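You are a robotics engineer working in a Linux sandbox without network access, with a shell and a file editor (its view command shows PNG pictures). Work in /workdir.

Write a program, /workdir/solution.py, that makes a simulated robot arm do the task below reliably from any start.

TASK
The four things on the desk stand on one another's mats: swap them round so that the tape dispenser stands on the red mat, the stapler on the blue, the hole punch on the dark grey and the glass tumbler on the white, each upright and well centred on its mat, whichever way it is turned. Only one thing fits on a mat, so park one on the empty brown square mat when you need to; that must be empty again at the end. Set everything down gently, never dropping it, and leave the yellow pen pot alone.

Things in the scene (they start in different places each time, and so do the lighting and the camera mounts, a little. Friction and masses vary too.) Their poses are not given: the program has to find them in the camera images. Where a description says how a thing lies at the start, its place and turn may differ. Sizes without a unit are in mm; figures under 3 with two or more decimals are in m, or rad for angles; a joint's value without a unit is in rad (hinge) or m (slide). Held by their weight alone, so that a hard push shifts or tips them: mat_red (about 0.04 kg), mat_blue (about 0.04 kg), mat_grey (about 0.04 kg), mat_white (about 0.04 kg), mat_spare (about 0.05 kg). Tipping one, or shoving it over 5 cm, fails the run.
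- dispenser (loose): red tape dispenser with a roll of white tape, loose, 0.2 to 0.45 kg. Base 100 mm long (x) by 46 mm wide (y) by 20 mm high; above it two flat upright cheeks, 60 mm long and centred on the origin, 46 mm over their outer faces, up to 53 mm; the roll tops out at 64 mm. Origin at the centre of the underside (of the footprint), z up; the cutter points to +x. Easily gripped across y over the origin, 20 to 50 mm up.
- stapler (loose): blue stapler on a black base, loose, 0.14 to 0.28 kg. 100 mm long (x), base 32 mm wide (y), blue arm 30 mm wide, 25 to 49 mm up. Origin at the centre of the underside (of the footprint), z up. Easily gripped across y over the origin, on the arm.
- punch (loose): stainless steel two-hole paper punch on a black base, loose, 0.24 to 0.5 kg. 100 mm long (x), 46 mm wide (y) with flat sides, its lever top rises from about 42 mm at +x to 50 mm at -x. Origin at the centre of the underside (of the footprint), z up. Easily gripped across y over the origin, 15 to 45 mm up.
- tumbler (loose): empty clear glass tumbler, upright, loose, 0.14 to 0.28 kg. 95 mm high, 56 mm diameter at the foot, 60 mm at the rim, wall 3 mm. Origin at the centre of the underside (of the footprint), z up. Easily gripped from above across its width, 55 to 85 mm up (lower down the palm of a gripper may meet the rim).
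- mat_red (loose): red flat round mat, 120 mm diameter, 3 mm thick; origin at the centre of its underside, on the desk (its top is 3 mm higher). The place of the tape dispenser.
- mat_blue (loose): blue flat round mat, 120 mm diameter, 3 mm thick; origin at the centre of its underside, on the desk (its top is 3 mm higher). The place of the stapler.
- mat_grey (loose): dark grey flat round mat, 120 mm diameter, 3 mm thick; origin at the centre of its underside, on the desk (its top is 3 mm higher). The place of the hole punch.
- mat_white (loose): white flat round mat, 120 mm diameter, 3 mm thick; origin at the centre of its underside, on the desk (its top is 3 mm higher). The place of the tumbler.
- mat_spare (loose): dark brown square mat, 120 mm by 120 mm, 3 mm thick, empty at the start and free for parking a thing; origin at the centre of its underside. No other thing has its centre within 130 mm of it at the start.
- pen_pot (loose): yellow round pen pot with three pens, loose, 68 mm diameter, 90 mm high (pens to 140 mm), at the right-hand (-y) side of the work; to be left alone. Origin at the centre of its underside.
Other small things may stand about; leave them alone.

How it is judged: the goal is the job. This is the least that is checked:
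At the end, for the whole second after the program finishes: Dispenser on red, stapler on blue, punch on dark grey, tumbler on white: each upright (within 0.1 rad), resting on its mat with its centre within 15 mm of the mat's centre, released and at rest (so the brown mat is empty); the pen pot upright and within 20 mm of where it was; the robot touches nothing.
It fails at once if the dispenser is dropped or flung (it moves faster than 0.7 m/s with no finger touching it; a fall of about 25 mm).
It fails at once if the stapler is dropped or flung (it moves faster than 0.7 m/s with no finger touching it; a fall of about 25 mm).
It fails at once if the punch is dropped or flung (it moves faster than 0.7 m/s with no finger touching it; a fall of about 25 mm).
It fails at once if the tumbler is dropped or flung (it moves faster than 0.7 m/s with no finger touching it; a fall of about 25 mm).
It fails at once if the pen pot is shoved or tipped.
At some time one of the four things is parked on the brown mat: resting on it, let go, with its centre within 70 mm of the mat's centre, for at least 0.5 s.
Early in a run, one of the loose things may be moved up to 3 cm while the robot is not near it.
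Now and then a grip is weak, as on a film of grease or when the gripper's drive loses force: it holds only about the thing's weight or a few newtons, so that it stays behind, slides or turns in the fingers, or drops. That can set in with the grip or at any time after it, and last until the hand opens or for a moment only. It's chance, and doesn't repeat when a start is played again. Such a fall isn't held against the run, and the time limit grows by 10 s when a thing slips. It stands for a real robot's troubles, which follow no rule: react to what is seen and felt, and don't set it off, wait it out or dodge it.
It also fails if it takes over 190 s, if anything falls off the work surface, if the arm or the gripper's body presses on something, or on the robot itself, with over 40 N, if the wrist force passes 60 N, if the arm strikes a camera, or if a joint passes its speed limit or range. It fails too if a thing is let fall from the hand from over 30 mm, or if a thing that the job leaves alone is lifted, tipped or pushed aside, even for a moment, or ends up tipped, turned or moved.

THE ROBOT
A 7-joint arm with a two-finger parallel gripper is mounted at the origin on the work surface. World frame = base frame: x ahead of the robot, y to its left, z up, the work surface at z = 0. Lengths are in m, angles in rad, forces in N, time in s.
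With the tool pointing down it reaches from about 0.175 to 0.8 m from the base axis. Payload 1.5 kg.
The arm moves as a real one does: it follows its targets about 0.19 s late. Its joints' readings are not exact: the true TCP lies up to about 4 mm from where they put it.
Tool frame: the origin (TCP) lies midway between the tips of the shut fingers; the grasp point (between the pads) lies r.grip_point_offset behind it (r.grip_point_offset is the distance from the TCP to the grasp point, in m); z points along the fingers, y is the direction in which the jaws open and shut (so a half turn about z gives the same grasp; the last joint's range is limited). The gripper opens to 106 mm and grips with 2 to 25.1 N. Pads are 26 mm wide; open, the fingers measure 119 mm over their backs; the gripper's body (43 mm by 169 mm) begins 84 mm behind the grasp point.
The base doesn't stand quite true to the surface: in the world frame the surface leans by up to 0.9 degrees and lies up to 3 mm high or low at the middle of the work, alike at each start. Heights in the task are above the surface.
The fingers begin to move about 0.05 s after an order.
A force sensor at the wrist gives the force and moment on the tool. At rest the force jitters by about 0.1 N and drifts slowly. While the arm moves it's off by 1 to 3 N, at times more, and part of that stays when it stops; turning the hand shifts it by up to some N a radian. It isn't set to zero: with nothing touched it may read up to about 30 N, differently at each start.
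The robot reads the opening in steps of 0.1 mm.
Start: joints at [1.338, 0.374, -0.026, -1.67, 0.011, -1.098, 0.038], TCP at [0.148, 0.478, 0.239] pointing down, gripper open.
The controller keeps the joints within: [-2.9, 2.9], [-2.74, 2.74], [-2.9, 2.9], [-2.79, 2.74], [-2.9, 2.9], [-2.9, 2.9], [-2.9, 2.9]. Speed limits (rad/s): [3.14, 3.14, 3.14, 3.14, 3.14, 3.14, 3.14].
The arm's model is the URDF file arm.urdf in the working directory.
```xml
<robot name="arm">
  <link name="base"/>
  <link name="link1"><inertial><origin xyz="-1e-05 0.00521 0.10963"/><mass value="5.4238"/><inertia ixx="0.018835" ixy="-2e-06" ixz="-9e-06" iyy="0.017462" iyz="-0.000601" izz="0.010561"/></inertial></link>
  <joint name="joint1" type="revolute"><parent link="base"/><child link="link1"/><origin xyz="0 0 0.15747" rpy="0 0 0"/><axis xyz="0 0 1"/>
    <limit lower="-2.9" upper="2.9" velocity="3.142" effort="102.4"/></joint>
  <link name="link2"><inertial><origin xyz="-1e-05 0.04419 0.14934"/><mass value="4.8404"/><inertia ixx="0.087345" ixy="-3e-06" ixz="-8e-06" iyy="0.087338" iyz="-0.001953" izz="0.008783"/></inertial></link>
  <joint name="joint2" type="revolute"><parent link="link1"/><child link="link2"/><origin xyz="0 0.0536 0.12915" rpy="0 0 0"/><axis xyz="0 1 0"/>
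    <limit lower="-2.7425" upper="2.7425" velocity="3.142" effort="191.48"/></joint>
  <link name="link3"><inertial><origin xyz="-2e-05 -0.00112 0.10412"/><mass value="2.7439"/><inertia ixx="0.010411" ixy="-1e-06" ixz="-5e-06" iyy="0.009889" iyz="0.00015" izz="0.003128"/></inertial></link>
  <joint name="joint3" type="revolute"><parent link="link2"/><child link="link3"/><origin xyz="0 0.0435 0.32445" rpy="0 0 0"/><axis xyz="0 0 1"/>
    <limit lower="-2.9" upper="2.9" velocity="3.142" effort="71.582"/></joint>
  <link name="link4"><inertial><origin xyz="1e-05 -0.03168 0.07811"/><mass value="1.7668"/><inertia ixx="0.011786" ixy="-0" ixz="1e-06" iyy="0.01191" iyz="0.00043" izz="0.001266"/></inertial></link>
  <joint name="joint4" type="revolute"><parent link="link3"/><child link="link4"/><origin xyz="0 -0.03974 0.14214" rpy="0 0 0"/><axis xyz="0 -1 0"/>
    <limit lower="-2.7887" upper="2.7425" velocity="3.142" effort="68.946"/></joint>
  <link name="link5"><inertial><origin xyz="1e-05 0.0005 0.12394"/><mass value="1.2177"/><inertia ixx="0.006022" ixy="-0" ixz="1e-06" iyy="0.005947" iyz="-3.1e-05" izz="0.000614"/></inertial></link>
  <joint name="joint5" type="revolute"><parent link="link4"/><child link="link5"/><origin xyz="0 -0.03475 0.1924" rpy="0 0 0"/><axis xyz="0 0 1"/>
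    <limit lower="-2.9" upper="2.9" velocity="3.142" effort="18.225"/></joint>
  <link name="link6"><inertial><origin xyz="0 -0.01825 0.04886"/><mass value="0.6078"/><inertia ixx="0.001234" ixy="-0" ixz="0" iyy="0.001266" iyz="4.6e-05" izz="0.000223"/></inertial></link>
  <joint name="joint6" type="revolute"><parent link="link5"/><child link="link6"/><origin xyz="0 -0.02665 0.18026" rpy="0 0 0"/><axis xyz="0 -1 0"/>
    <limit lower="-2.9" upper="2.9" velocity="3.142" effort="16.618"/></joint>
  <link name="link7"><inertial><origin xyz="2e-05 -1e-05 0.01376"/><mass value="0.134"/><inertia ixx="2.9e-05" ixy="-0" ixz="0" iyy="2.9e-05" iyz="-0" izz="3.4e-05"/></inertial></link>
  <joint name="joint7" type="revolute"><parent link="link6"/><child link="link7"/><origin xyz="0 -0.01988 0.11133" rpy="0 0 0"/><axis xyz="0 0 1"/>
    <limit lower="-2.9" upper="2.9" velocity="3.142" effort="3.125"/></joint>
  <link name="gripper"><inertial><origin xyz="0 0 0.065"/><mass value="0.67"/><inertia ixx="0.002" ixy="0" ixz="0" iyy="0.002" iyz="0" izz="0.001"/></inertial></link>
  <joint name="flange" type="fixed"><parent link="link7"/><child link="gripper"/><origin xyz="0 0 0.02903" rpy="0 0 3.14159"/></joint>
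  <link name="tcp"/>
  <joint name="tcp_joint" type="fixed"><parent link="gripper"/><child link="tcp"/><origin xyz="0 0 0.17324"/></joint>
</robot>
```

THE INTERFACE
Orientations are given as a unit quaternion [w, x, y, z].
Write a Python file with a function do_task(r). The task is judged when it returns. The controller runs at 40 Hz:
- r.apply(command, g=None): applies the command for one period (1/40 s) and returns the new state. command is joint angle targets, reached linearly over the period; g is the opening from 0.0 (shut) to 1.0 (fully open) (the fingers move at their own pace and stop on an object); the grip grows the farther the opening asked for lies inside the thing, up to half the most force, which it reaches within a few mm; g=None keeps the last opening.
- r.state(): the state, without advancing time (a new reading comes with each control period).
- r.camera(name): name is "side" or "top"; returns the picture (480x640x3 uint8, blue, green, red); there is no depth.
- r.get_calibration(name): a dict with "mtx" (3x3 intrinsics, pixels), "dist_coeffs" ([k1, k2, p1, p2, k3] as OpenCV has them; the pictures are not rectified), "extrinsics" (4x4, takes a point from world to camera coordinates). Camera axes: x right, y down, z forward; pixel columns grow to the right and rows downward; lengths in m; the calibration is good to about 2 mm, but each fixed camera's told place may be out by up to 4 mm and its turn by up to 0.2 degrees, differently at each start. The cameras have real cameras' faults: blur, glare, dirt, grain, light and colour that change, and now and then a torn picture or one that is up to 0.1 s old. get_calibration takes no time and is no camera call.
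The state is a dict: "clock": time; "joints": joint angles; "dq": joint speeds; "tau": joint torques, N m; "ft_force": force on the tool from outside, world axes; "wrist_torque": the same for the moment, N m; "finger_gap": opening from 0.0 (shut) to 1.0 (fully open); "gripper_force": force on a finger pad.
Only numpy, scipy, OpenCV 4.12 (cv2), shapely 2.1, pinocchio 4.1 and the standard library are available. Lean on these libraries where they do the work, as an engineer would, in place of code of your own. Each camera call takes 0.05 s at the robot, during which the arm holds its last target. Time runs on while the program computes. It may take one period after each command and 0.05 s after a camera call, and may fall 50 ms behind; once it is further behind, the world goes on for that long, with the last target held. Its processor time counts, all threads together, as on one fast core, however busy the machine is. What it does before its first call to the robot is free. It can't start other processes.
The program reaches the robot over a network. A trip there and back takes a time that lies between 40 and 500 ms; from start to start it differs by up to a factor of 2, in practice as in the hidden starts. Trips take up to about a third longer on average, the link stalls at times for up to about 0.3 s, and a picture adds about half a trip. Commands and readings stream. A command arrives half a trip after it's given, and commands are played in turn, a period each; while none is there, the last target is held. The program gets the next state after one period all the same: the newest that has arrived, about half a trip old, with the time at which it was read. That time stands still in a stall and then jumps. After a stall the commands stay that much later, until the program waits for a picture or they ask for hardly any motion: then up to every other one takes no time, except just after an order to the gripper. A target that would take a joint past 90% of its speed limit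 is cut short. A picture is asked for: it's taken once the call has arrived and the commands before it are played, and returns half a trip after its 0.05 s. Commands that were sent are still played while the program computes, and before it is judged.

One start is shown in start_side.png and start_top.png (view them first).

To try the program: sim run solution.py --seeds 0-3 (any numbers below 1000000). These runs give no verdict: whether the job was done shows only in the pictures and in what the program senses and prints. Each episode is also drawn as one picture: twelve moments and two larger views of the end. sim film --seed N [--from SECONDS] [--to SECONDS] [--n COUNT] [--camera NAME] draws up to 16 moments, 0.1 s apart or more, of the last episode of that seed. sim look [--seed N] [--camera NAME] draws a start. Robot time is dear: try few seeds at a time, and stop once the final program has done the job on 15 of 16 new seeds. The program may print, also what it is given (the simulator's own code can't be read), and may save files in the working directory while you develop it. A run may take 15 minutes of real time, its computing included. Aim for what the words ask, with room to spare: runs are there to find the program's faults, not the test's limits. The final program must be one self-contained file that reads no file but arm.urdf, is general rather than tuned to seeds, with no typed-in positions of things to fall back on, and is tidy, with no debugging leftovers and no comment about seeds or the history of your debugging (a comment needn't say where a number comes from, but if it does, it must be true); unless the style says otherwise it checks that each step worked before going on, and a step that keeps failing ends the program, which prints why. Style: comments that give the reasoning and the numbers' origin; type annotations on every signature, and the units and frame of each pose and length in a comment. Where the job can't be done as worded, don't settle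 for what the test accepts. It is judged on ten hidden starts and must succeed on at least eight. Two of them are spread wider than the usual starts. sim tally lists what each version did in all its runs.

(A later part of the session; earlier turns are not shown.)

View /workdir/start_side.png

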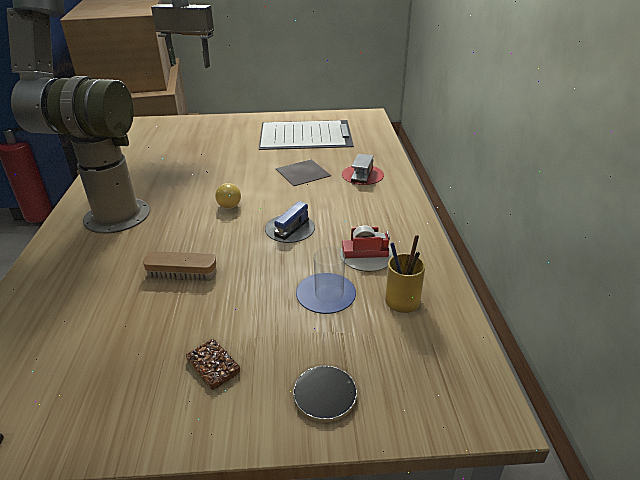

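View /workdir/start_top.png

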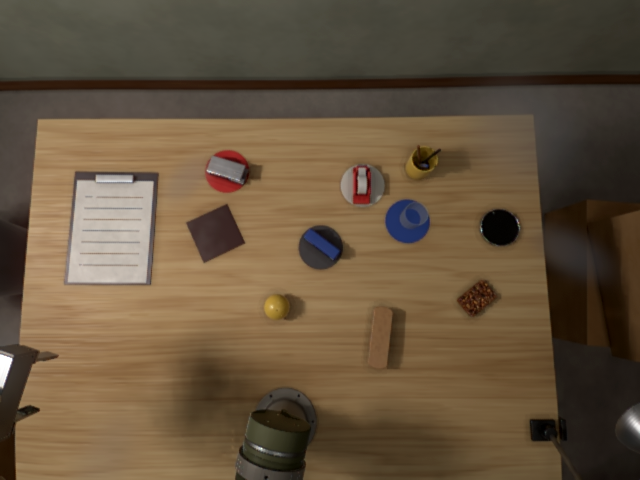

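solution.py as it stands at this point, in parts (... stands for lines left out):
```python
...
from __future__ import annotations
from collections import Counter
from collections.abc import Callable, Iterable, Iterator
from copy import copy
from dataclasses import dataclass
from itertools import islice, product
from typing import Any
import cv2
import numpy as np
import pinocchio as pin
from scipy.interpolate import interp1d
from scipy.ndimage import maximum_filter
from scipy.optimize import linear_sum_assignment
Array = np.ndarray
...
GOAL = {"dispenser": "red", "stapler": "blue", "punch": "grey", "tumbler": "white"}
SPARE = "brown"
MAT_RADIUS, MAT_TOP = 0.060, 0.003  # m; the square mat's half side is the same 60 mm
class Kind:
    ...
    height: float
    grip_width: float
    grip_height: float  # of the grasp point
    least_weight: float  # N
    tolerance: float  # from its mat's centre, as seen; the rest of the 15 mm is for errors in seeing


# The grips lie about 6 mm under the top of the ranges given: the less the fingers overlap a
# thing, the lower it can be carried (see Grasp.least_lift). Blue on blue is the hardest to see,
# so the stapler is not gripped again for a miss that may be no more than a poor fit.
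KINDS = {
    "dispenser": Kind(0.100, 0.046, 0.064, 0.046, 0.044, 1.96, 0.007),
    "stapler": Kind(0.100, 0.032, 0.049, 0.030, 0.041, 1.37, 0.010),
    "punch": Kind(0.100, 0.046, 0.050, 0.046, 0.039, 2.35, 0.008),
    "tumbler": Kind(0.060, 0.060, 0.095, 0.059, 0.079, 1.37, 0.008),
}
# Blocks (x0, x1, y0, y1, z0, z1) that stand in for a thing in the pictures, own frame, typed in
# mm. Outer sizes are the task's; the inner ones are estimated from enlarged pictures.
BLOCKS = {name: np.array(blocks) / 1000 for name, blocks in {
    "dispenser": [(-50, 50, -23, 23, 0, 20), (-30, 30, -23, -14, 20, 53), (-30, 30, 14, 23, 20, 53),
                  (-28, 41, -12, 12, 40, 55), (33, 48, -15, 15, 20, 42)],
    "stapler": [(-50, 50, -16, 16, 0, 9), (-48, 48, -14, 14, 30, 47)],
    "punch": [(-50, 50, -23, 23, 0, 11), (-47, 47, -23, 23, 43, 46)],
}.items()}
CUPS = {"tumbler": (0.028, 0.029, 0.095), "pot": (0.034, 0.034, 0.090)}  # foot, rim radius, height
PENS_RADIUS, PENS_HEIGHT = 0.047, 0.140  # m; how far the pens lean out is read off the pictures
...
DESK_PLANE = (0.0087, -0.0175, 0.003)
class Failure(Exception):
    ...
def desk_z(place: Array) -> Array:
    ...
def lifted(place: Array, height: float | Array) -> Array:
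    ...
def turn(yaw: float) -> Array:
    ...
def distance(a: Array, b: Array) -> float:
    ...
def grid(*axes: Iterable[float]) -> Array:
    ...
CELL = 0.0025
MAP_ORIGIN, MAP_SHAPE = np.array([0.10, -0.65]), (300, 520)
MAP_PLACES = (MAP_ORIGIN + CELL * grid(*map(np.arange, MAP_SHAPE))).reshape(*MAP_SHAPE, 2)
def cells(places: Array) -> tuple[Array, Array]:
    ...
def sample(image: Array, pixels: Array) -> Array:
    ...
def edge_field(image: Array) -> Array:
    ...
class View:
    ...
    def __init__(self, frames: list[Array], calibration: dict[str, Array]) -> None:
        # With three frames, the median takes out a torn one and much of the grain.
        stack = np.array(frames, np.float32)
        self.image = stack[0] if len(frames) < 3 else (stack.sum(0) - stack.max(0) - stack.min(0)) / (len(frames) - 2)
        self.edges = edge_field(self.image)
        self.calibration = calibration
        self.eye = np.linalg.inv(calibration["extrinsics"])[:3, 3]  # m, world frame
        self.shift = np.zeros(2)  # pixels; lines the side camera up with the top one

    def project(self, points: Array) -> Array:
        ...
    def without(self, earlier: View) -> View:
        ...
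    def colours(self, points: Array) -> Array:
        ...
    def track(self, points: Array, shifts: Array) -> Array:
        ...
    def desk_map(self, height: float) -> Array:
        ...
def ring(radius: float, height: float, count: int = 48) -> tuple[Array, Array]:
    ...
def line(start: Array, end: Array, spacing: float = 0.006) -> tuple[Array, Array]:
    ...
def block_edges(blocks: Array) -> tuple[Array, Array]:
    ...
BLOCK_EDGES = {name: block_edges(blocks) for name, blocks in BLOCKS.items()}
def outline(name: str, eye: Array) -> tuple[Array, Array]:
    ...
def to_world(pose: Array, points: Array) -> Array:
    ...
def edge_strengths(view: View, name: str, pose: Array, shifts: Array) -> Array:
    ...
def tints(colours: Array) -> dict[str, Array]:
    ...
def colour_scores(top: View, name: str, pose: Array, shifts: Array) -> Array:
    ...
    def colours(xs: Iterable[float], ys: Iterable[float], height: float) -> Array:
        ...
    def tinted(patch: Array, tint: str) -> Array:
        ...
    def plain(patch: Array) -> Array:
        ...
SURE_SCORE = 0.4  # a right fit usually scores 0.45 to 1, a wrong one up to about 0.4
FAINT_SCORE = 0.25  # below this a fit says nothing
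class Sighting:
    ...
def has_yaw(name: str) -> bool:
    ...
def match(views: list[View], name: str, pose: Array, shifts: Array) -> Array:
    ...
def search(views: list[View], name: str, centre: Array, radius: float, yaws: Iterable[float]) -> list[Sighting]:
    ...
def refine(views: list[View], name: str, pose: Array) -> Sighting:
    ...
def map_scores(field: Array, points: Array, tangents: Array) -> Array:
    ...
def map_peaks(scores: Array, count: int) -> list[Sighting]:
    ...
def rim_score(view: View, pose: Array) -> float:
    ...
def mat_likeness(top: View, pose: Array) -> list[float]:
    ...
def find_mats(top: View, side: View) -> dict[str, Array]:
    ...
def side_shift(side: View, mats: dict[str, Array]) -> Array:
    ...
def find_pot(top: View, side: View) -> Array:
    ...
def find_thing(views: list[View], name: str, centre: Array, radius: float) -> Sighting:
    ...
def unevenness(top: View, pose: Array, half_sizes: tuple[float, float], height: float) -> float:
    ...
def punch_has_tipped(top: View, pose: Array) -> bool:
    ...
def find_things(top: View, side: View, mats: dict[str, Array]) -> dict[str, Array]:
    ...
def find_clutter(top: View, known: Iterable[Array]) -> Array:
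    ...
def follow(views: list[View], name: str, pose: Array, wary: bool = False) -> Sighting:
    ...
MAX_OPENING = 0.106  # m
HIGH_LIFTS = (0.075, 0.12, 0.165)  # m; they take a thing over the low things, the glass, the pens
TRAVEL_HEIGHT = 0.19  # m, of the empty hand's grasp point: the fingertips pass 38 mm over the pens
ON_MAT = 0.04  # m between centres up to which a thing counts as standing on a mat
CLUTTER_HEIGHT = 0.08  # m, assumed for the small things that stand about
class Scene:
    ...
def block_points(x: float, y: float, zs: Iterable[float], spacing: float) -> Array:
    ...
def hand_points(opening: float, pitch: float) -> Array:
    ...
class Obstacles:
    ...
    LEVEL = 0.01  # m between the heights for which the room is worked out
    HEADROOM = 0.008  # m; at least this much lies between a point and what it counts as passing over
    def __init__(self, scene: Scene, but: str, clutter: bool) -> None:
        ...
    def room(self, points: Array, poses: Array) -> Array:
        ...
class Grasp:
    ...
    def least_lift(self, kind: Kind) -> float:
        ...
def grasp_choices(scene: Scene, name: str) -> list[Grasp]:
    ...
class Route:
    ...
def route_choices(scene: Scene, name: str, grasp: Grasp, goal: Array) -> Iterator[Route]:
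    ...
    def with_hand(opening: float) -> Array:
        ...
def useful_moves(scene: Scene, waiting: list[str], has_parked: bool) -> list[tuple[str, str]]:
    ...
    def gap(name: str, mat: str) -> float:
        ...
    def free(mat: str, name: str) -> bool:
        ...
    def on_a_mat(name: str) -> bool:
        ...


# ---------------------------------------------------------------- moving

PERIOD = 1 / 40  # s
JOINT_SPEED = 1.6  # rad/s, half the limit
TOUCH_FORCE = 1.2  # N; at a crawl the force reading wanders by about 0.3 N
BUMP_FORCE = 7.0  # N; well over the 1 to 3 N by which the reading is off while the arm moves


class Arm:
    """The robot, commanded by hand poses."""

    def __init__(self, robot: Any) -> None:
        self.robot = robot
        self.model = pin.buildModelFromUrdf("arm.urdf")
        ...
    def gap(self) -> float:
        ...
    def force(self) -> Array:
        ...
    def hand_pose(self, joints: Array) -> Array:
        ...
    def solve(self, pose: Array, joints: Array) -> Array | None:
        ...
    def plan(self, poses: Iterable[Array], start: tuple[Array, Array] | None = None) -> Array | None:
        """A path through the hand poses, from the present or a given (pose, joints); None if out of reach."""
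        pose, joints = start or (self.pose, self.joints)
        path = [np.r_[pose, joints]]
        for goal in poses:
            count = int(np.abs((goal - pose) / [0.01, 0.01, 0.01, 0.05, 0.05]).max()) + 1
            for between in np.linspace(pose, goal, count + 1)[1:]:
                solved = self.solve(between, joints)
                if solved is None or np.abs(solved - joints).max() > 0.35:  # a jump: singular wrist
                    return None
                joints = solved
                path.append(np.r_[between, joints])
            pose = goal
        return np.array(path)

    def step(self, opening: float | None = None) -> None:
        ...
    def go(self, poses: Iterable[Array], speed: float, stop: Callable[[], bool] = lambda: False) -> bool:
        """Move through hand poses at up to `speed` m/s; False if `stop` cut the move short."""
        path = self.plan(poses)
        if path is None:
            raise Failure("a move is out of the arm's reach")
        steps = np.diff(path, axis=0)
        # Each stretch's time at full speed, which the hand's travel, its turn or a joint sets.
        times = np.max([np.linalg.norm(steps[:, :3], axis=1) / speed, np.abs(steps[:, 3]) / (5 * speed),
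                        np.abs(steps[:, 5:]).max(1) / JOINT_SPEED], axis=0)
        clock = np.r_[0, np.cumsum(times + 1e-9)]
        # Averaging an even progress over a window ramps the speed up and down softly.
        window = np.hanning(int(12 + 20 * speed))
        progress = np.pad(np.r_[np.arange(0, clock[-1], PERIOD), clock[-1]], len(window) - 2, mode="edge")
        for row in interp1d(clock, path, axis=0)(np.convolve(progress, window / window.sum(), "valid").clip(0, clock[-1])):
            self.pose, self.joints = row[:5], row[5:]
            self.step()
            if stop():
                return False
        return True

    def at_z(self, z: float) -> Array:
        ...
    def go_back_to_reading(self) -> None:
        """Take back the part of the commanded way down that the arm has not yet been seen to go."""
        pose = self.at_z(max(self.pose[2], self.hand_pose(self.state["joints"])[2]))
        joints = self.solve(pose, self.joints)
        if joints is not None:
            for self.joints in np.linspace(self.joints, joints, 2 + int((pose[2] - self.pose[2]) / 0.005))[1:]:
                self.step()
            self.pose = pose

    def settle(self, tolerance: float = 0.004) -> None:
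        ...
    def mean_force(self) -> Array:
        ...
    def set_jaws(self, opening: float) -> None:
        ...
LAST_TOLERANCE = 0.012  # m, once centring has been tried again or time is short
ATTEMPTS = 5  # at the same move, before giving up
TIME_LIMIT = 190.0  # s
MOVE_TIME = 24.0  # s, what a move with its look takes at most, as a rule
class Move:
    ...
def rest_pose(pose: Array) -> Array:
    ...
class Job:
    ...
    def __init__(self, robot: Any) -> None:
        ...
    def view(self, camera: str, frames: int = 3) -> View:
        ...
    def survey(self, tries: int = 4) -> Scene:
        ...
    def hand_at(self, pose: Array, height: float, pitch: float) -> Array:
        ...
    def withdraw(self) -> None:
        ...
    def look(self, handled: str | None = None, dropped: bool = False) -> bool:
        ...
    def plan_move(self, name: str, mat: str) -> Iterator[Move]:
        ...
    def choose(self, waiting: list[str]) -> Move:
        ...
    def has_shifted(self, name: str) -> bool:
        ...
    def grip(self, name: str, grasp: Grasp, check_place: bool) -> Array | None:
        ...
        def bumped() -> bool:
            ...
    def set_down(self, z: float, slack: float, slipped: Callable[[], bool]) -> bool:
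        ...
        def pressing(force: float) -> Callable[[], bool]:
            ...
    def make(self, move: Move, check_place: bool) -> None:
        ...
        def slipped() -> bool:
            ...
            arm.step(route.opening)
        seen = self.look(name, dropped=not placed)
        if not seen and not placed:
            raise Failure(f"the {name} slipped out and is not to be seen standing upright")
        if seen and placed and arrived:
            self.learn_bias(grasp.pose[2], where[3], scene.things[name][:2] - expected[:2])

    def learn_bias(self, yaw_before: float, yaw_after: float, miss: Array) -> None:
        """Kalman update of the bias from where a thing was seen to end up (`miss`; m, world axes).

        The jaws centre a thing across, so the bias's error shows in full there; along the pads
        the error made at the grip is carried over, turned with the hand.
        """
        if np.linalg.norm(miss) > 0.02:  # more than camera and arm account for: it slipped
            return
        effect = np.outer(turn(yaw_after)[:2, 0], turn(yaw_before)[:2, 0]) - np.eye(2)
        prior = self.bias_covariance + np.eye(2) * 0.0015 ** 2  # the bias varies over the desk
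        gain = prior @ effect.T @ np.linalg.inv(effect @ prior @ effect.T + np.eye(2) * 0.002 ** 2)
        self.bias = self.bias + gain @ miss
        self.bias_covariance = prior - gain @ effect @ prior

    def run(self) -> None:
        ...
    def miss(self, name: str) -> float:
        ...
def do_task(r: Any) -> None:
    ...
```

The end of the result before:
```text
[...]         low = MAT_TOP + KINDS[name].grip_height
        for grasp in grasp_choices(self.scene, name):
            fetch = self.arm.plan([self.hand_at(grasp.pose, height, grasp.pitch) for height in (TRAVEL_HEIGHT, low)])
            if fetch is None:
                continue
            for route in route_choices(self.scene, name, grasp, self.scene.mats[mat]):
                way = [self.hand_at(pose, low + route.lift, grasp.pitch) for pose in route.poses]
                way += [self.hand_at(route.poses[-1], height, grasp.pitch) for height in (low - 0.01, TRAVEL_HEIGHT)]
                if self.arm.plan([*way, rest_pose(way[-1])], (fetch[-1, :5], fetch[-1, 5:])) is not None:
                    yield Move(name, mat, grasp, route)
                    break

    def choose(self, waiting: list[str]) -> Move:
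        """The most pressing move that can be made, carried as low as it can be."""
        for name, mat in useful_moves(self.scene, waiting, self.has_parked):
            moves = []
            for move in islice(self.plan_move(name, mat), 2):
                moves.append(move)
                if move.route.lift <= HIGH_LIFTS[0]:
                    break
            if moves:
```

```bash
cd /workdir; python3 - <<'E'
s=open('solution.py').read()
def rep(a,b):
    global s
    assert s.count(a)==1,(s.count(a),a);s=s.replace(a,b)
def between(a,b,new):
    global s
    i=s.index(a);j=s.index(b,i);s=s[:i]+new+s[j:]
rep("The grips lie about 6 mm under","The grips lie 6 to 8 mm under")
rep("# mm. Outer sizes are the task's; the inner ones are estimated from enlarged pictures.","# mm. The bases and cheeks have the task's sizes; the rest is estimated from enlarged pictures.")
between("        stack = np.array(frames","        self.edges = edge_field","        self.image = np.median(frames, axis=0).astype(np.float32)\n")
rep('''        for row in interp1d(clock, path, axis=0)(np.convolve(progress, window / window.sum(), "valid").clip(0, clock[-1])):''','''        progress = np.convolve(progress, window / window.sum(), "valid").clip(0, clock[-1])
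        for row in interp1d(clock, path, axis=0)(progress):''')
rep('''            for self.joints in np.linspace(self.joints, joints, 2 + int((pose[2] - self.pose[2]) / 0.005))[1:]:
''','''            # At once, for the sooner the less it presses, but by no more than 5 mm a period.
            for between in np.linspace(self.joints, joints, 2 + int((pose[2] - self.pose[2]) / 0.005))[1:]:
                self.joints = between
''')
rep('''        """A path through the hand poses, from the present or a given (pose, joints); None if out of reach."""''','''        """A path through the hand poses, from the present or a given (pose, joints).

        Each row is a hand pose followed by its joint angles (rad); None if the arm can't follow.
        """''')
rep("BUMP_FORCE = 7.0","JAM_FORCE = 12.0  # N; over what turning the hand, on top of moving, can shift the reading by\nBUMP_FORCE = 7.0")
l="JAM_FORCE = 12.0  # N; over what turning the hand, on top of moving, can shift the reading by\n"
s=s.replace(l,"").replace("off while the arm moves\n","off while the arm moves\nJAM_FORCE = 12.0  # N; leaves room also for the few N a radian by which turning the hand shifts it\n")
between("    def make(","    def learn_bias",'''    def carry(self, move: Move, free: Array, slipped: Callable[[], bool]) -> bool:
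        """Lift the gripped thing and take it along its route; `free` is the empty hand's force reading (N).

        Returns whether it arrived. If it did not, and is still held, it is over the place it came from.
        """
        arm, kind, lift = self.arm, KINDS[move.name], move.route.lift
        way = [self.hand_at(pose, MAT_TOP + kind.grip_height + lift, move.grasp.pitch) for pose in move.route.poses]
        if not arm.go(way[:1], 0.08, slipped):
            return False
        arm.settle()
        loaded = arm.mean_force()
        if free[2] - loaded[2] < 0.5 * kind.least_weight:
            print(f"the {move.name}'s weight is not felt")
            return False
        # Slowly near the desk, where a thing that falls is the likelier to stay upright for it.
        speed = 0.09 if lift < HIGH_LIFTS[0] else 0.15
        if arm.go(way, speed, lambda: slipped() or np.linalg.norm(arm.force - loaded) > JAM_FORCE):
            return True
        if not slipped():
            print(f"the {move.name} met something on the way")
            reached = int(np.argmin([distance(pose, arm.pose) for pose in way]))
            arm.go(way[reached::-1], speed, slipped)
        return False

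    def make(self, move: Move, check_place: bool) -> None:
        """One try at taking a thing to a mat; the look that ends it shows what came of it."""
        arm, things, name, grasp = self.arm, self.scene.things, move.name, move.grasp
        free = self.grip(name, grasp, check_place)
        if free is None:
            self.look()
            return
        kind, held_gap = KINDS[name], arm.gap
        lost_at: list[Array] = []  # the hand pose at which the fingers were first seen to close up

        def slipped() -> bool:
            if not lost_at and arm.gap < held_gap - 0.008:
                lost_at.append(arm.hand_pose(arm.state["joints"]))
            return bool(lost_at)

        arrived = self.carry(move, free, slipped)
        # Whatever went wrong, the jaws open on a thing only after it has been lowered.
        resting_z = desk_z(arm.pose) + MAT_TOP + kind.grip_height
        placed = not slipped() and self.set_down(resting_z, grasp.least_lift(kind), slipped)
        where = arm.pose if placed else lost_at[0]
        things[name] = expected = np.r_[where[:2] - self.bias, things[name][2] + where[3] - grasp.pose[2]]
        if placed:
            arm.set_jaws(move.route.opening)
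        else:
            print(f"the {name} slipped out of the fingers")
            arm.go([arm.at_z(arm.pose[2] + 0.03)], 0.15)
            arm.step(move.route.opening)
        seen = self.look(name, dropped=not placed)
        if not seen and not placed:
            raise Failure(f"the {name} slipped out and is not to be seen standing upright")
        if not seen:
            print(f"the {name} was set down, but can't be made out in the pictures")
        elif placed and arrived:
            self.learn_bias(grasp.pose[2], where[3], things[name][:2] - expected[:2])

''')
open('solution.py','w').write(s)
E
sed -n '/def has_shifted/,/def carry/p;/def learn_bias/,$p' solution.py; cp solution.py /tmp/v1.py; sim run solution.py --seeds 300-307
```

```text
    def has_shifted(self, name: str) -> bool:
        """Whether the side camera, which sees under the hand, shows the thing's outline elsewhere now."""
        shifts = grid(*[np.arange(-0.036, 0.037, 0.002)] * 2)
        before, now = (edge_strengths(view, name, self.scene.things[name], shifts).mean(1)
                       for view in (self.last_side, self.view("side", frames=1)))
        apart = np.hypot(*shifts.T)
        there, elsewhere = apart < 0.005, now.argmax()
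        return (apart[elsewhere] > 0.008 and now[elsewhere] > 1.2 * before[elsewhere]
                and now[there].max() < 0.8 * before[there].max())

    def grip(self, name: str, grasp: Grasp, check_place: bool) -> Array | None:
        """Go down round the thing and shut the jaws.

        Returns the force reading (N, world axes) of the empty hand, or None if there is no grip.
        """
        arm, kind = self.arm, KINDS[name]
        arm.step(grasp.opening)
        arm.go([self.hand_at(grasp.pose, TRAVEL_HEIGHT, grasp.pitch)], 0.5)
        # First with the fingertips 50 mm over the thing, out of the side camera's way; then 12 mm.
        arm.go([self.hand_at(grasp.pose, MAT_TOP + kind.height + 0.062, grasp.pitch)], 0.25)
        arm.settle(0.02)
        if check_place and self.has_shifted(name):
            print(f"the {name} has moved since the last look")
            return None
        arm.go([self.hand_at(grasp.pose, MAT_TOP + kind.height + 0.024, grasp.pitch)], 0.2)
        arm.settle()
        free = arm.mean_force()

        def bumped() -> bool:
            return np.linalg.norm(arm.force - free) > BUMP_FORCE / 2

        # So slowly that a finger landing on something is felt before it presses hard.
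        if arm.go([self.hand_at(grasp.pose, MAT_TOP + kind.grip_height, grasp.pitch)], 0.022, bumped):
            arm.settle()
        if bumped():
            arm.go_back_to_reading()
            print(f"a finger met something on the way down to the {name}")
            return None
        free = arm.mean_force()
        # Shut in two stages, so that a thing off centre is eased over rather than struck.
        for opening in np.arange(grasp.opening, kind.grip_width - 0.006, -0.06 * PERIOD):
            arm.step(opening)
        arm.set_jaws(kind.grip_width - 0.02)
        if abs(arm.gap - kind.grip_width) > 0.005:
            print(f"the jaws shut to {arm.gap * 1000:.0f} mm, which is not the {name}'s width")
            arm.set_jaws(grasp.opening)
            return None
        return free

    def set_down(self, z: float, slack: float, slipped: Callable[[], bool]) -> bool:
        """Lower the held thing until it rests; world `z` (m) is the grasp point's when it should.

        It may have slid and hang up to `slack` m lower. Returns False if it left the fingers.
        """
        arm = self.arm
        arm.settle()
        hanging = arm.mean_force()[2]

        def pressing(force: float) -> Callable[[], bool]:
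            return lambda: slipped() or arm.force[2] - hanging > force

        # The readings come about 0.4 s behind the orders, so the last stretch is taken at a crawl.
        if arm.pose[2] > z + slack + 0.002:
            arm.go([arm.at_z(z + slack)], 0.1, pressing(BUMP_FORCE))
        if arm.go([arm.at_z(z + 0.006)], 0.02, pressing(2 * TOUCH_FORCE)):
            arm.go([arm.at_z(z - 0.010)], 0.007, pressing(TOUCH_FORCE))
        arm.go_back_to_reading()
        if arm.pose[2] > z + 0.004 and not slipped():
            # Touched early: it has slid or turned in the fingers. Pressing on gently levels it.
            arm.go([arm.at_z(z)], 0.008, pressing(BUMP_FORCE))
            arm.go_back_to_reading()
        return not slipped()

    def carry(self, move: Move, free: Array, slipped: Callable[[], bool]) -> bool:
    def learn_bias(self, yaw_before: float, yaw_after: float, miss: Array) -> None:
        """Kalman update of the bias from where a thing was seen to end up (`miss`; m, world axes).

        The jaws centre a thing across, so the bias's error shows in full there; along the pads
        the error made at the grip is carried over, turned with the hand.
        """
        if np.linalg.norm(miss) > 0.02:  # more than camera and arm account for: it slipped
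            return
        effect = np.outer(turn(yaw_after)[:2, 0], turn(yaw_before)[:2, 0]) - np.eye(2)
        prior = self.bias_covariance + np.eye(2) * 0.0015 ** 2  # the bias varies over the desk
        gain = prior @ effect.T @ np.linalg.inv(effect @ prior @ effect.T + np.eye(2) * 0.002 ** 2)
        self.bias = self.bias + gain @ miss
        self.bias_covariance = prior - gain @ effect @ prior

    def run(self) -> None:
        """Make moves until every thing is seen on its mat."""
        self.look()
        tries: Counter[tuple[str, str]] = Counter()
        while True:
            now = self.robot.state()["clock"]
            # Centring is worth a second go, but not a third, nor one that the time would cut short.
            fussy = now < TIME_LIMIT - 2 * MOVE_TIME
            waiting = [name for name, mat in GOAL.items() if self.miss(name)
                       > (KINDS[name].tolerance if fussy and tries[name, mat] < 2 else LAST_TOLERANCE)]
            if not waiting:
                return
            move = self.choose(waiting)
            if tries[move.name, move.mat] >= ATTEMPTS:
                raise Failure(f"{ATTEMPTS} tries at taking the {move.name} to the {move.mat} mat have failed")
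            print(f"{now:.0f} s: {move.name} to the {move.mat} mat")
            tries[move.name, move.mat] += 1
            # A second try follows a look that has just settled any doubt about the place.
            self.make(move, check_place=tries[move.name, move.mat] == 1)

    def miss(self, name: str) -> float:
        """How far (m) a thing is from the centre of its own mat."""
        return distance(self.scene.things[name], self.scene.mats[GOAL[name]])


def do_task(r: Any) -> None:
    """Entry point: `r` is the robot."""
    cv2.setNumThreads(1)
    try:
        job = Job(r)
        job.run()
    except Failure as failure:
        print(f"Stopped: {failure}.")
        return
    print("Done. Off their mats' centres:", ", ".join(f"{name} {job.miss(name) * 1000:.0f} mm" for name in GOAL))
seed 300: ran (137.77 s, 8.18 s of it while the program computed)
  peaks (forces smoothed over 0.04 s; joint_speed as a share of its limit): {'wrist_N': 12.95, 'joint_speed': 0.51}
  printed:
    7 s: stapler to the brown mat
    the stapler slipped out of the fingers
    20 s: stapler to the brown mat
    39 s: tumbler to the white mat
    59 s: dispenser to the red mat
    79 s: punch to the grey mat
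    the punch's weight is not felt
    the punch slipped out of the fingers
    92 s: punch to the grey mat
    116 s: stapler to the blue mat
    Done. Off their mats' centres: dispenser 2 mm, stapler 5 mm, punch 2 mm, tumbler 0 mm
seed 301: ran (122.06 s, 7.09 s of it while the program computed)
  peaks (forces smoothed over 0.04 s; joint_speed as a share of its limit): {'wrist_N': 7.38, 'joint_speed': 0.51}
  printed:
    7 s: stapler to the brown mat
    the stapler's weight is not felt
    the stapler slipped out of the fingers
    19 s: stapler to the brown mat
    38 s: tumbler to the white mat
    57 s: dispenser to the red mat
    78 s: punch to the grey mat
    97 s: stapler to the blue mat
    Done. Off their mats' centres: dispenser 2 mm, stapler 4 mm, punch 3 mm, tumbler 4 mm
seed 302: ran (105.06 s, 6.62 s of it while the program computed)
  peaks (forces smoothed over 0.04 s; joint_speed as a share of its limit): {'wrist_N': 6.2, 'joint_speed': 0.51}
  printed:
    6 s: punch to the brown mat
    24 s: dispenser to the red mat
    48 s: tumbler to the white mat
    65 s: stapler to the blue mat
    85 s: punch to the grey mat
    Done. Off their mats' centres: dispenser 4 mm, stapler 3 mm, punch 3 mm, tumbler 1 mm
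seed 303: ran (107.24 s, 6.54 s of it while the program computed)
  peaks (forces smoothed over 0.04 s; joint_speed as a share of its limit): {'wrist_N': 13.82, 'joint_speed': 0.51}
  printed:
    7 s: stapler to the brown mat
    25 s: tumbler to the white mat
    43 s: dispenser to the red mat
    66 s: punch to the grey mat
    87 s: stapler to the blue mat
    Done. Off their mats' centres: dispenser 2 mm, stapler 4 mm, punch 2 mm, tumbler 2 mm
seed 304: ran (106.73 s, 6.34 s of it while the program computed)
  peaks (forces smoothed over 0.04 s; joint_speed as a share of its limit): {'wrist_N': 9.93, 'joint_speed': 0.46}
  printed:
    7 s: punch to the brown mat
    25 s: stapler to the blue mat
    44 s: tumbler to the white mat
    65 s: dispenser to the red mat
    86 s: punch to the grey mat
    Done. Off their mats' centres: dispenser 6 mm, stapler 1 mm, punch 2 mm, tumbler 1 mm
seed 305: ran (106.52 s, 6.58 s of it while the program computed)
  peaks (forces smoothed over 0.04 s; joint_speed as a share of its limit): {'wrist_N': 9.85, 'joint_speed': 0.5}
  printed:
    6 s: punch to the brown mat
    24 s: stapler to the blue mat
    44 s: tumbler to the white mat
    61 s: dispenser to the red mat
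    85 s: punch to the grey mat
    Done. Off their mats' centres: dispenser 1 mm, stapler 4 mm, punch 4 mm, tumbler 1 mm
seed 306: ran (101.52 s, 6.42 s of it while the program computed)
  peaks (forces smoothed over 0.04 s; joint_speed as a share of its limit): {'wrist_N': 14.6, 'joint_speed': 0.49}
  printed:
    6 s: punch to the brown mat
    24 s: dispenser to the red mat
    42 s: tumbler to the white mat
    63 s: stapler to the blue mat
    80 s: punch to the grey mat
    Done. Off their mats' centres: dispenser 2 mm, stapler 3 mm, punch 3 mm, tumbler 2 mm
seed 307: ran (138.74 s, 7.83 s of it while the program computed)
  peaks (forces smoothed over 0.04 s; joint_speed as a share of its limit): {'wrist_N': 8.87, 'joint_speed': 0.51}
  printed:
    6 s: punch to the brown mat
    26 s: stapler to the blue mat
    the stapler slipped out of the fingers
    38 s: stapler to the blue mat
    57 s: punch to the grey mat
    79 s: tumbler to the brown mat
    98 s: dispenser to the red mat
    117 s: tumbler to the white mat
    Done. Off their mats' centres: dispenser 2 mm, stapler 3 mm, punch 2 mm, tumbler 1 mm
seed 300 drawn, picture: /workdir/pics/film_101_300.png
seed 301 drawn, picture: /workdir/pics/film_101_301.png
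seed 302 drawn, picture: /workdir/pics/film_101_302.png
seed 303 drawn, picture: /workdir/pics/film_101_303.png
seed 304 drawn, picture: /workdir/pics/film_101_304.png
seed 305 drawn, picture: /workdir/pics/film_101_305.png
seed 306 drawn, picture: /workdir/pics/film_101_306.png
seed 307 drawn, picture: /workdir/pics/film_101_307.png
8 run
```

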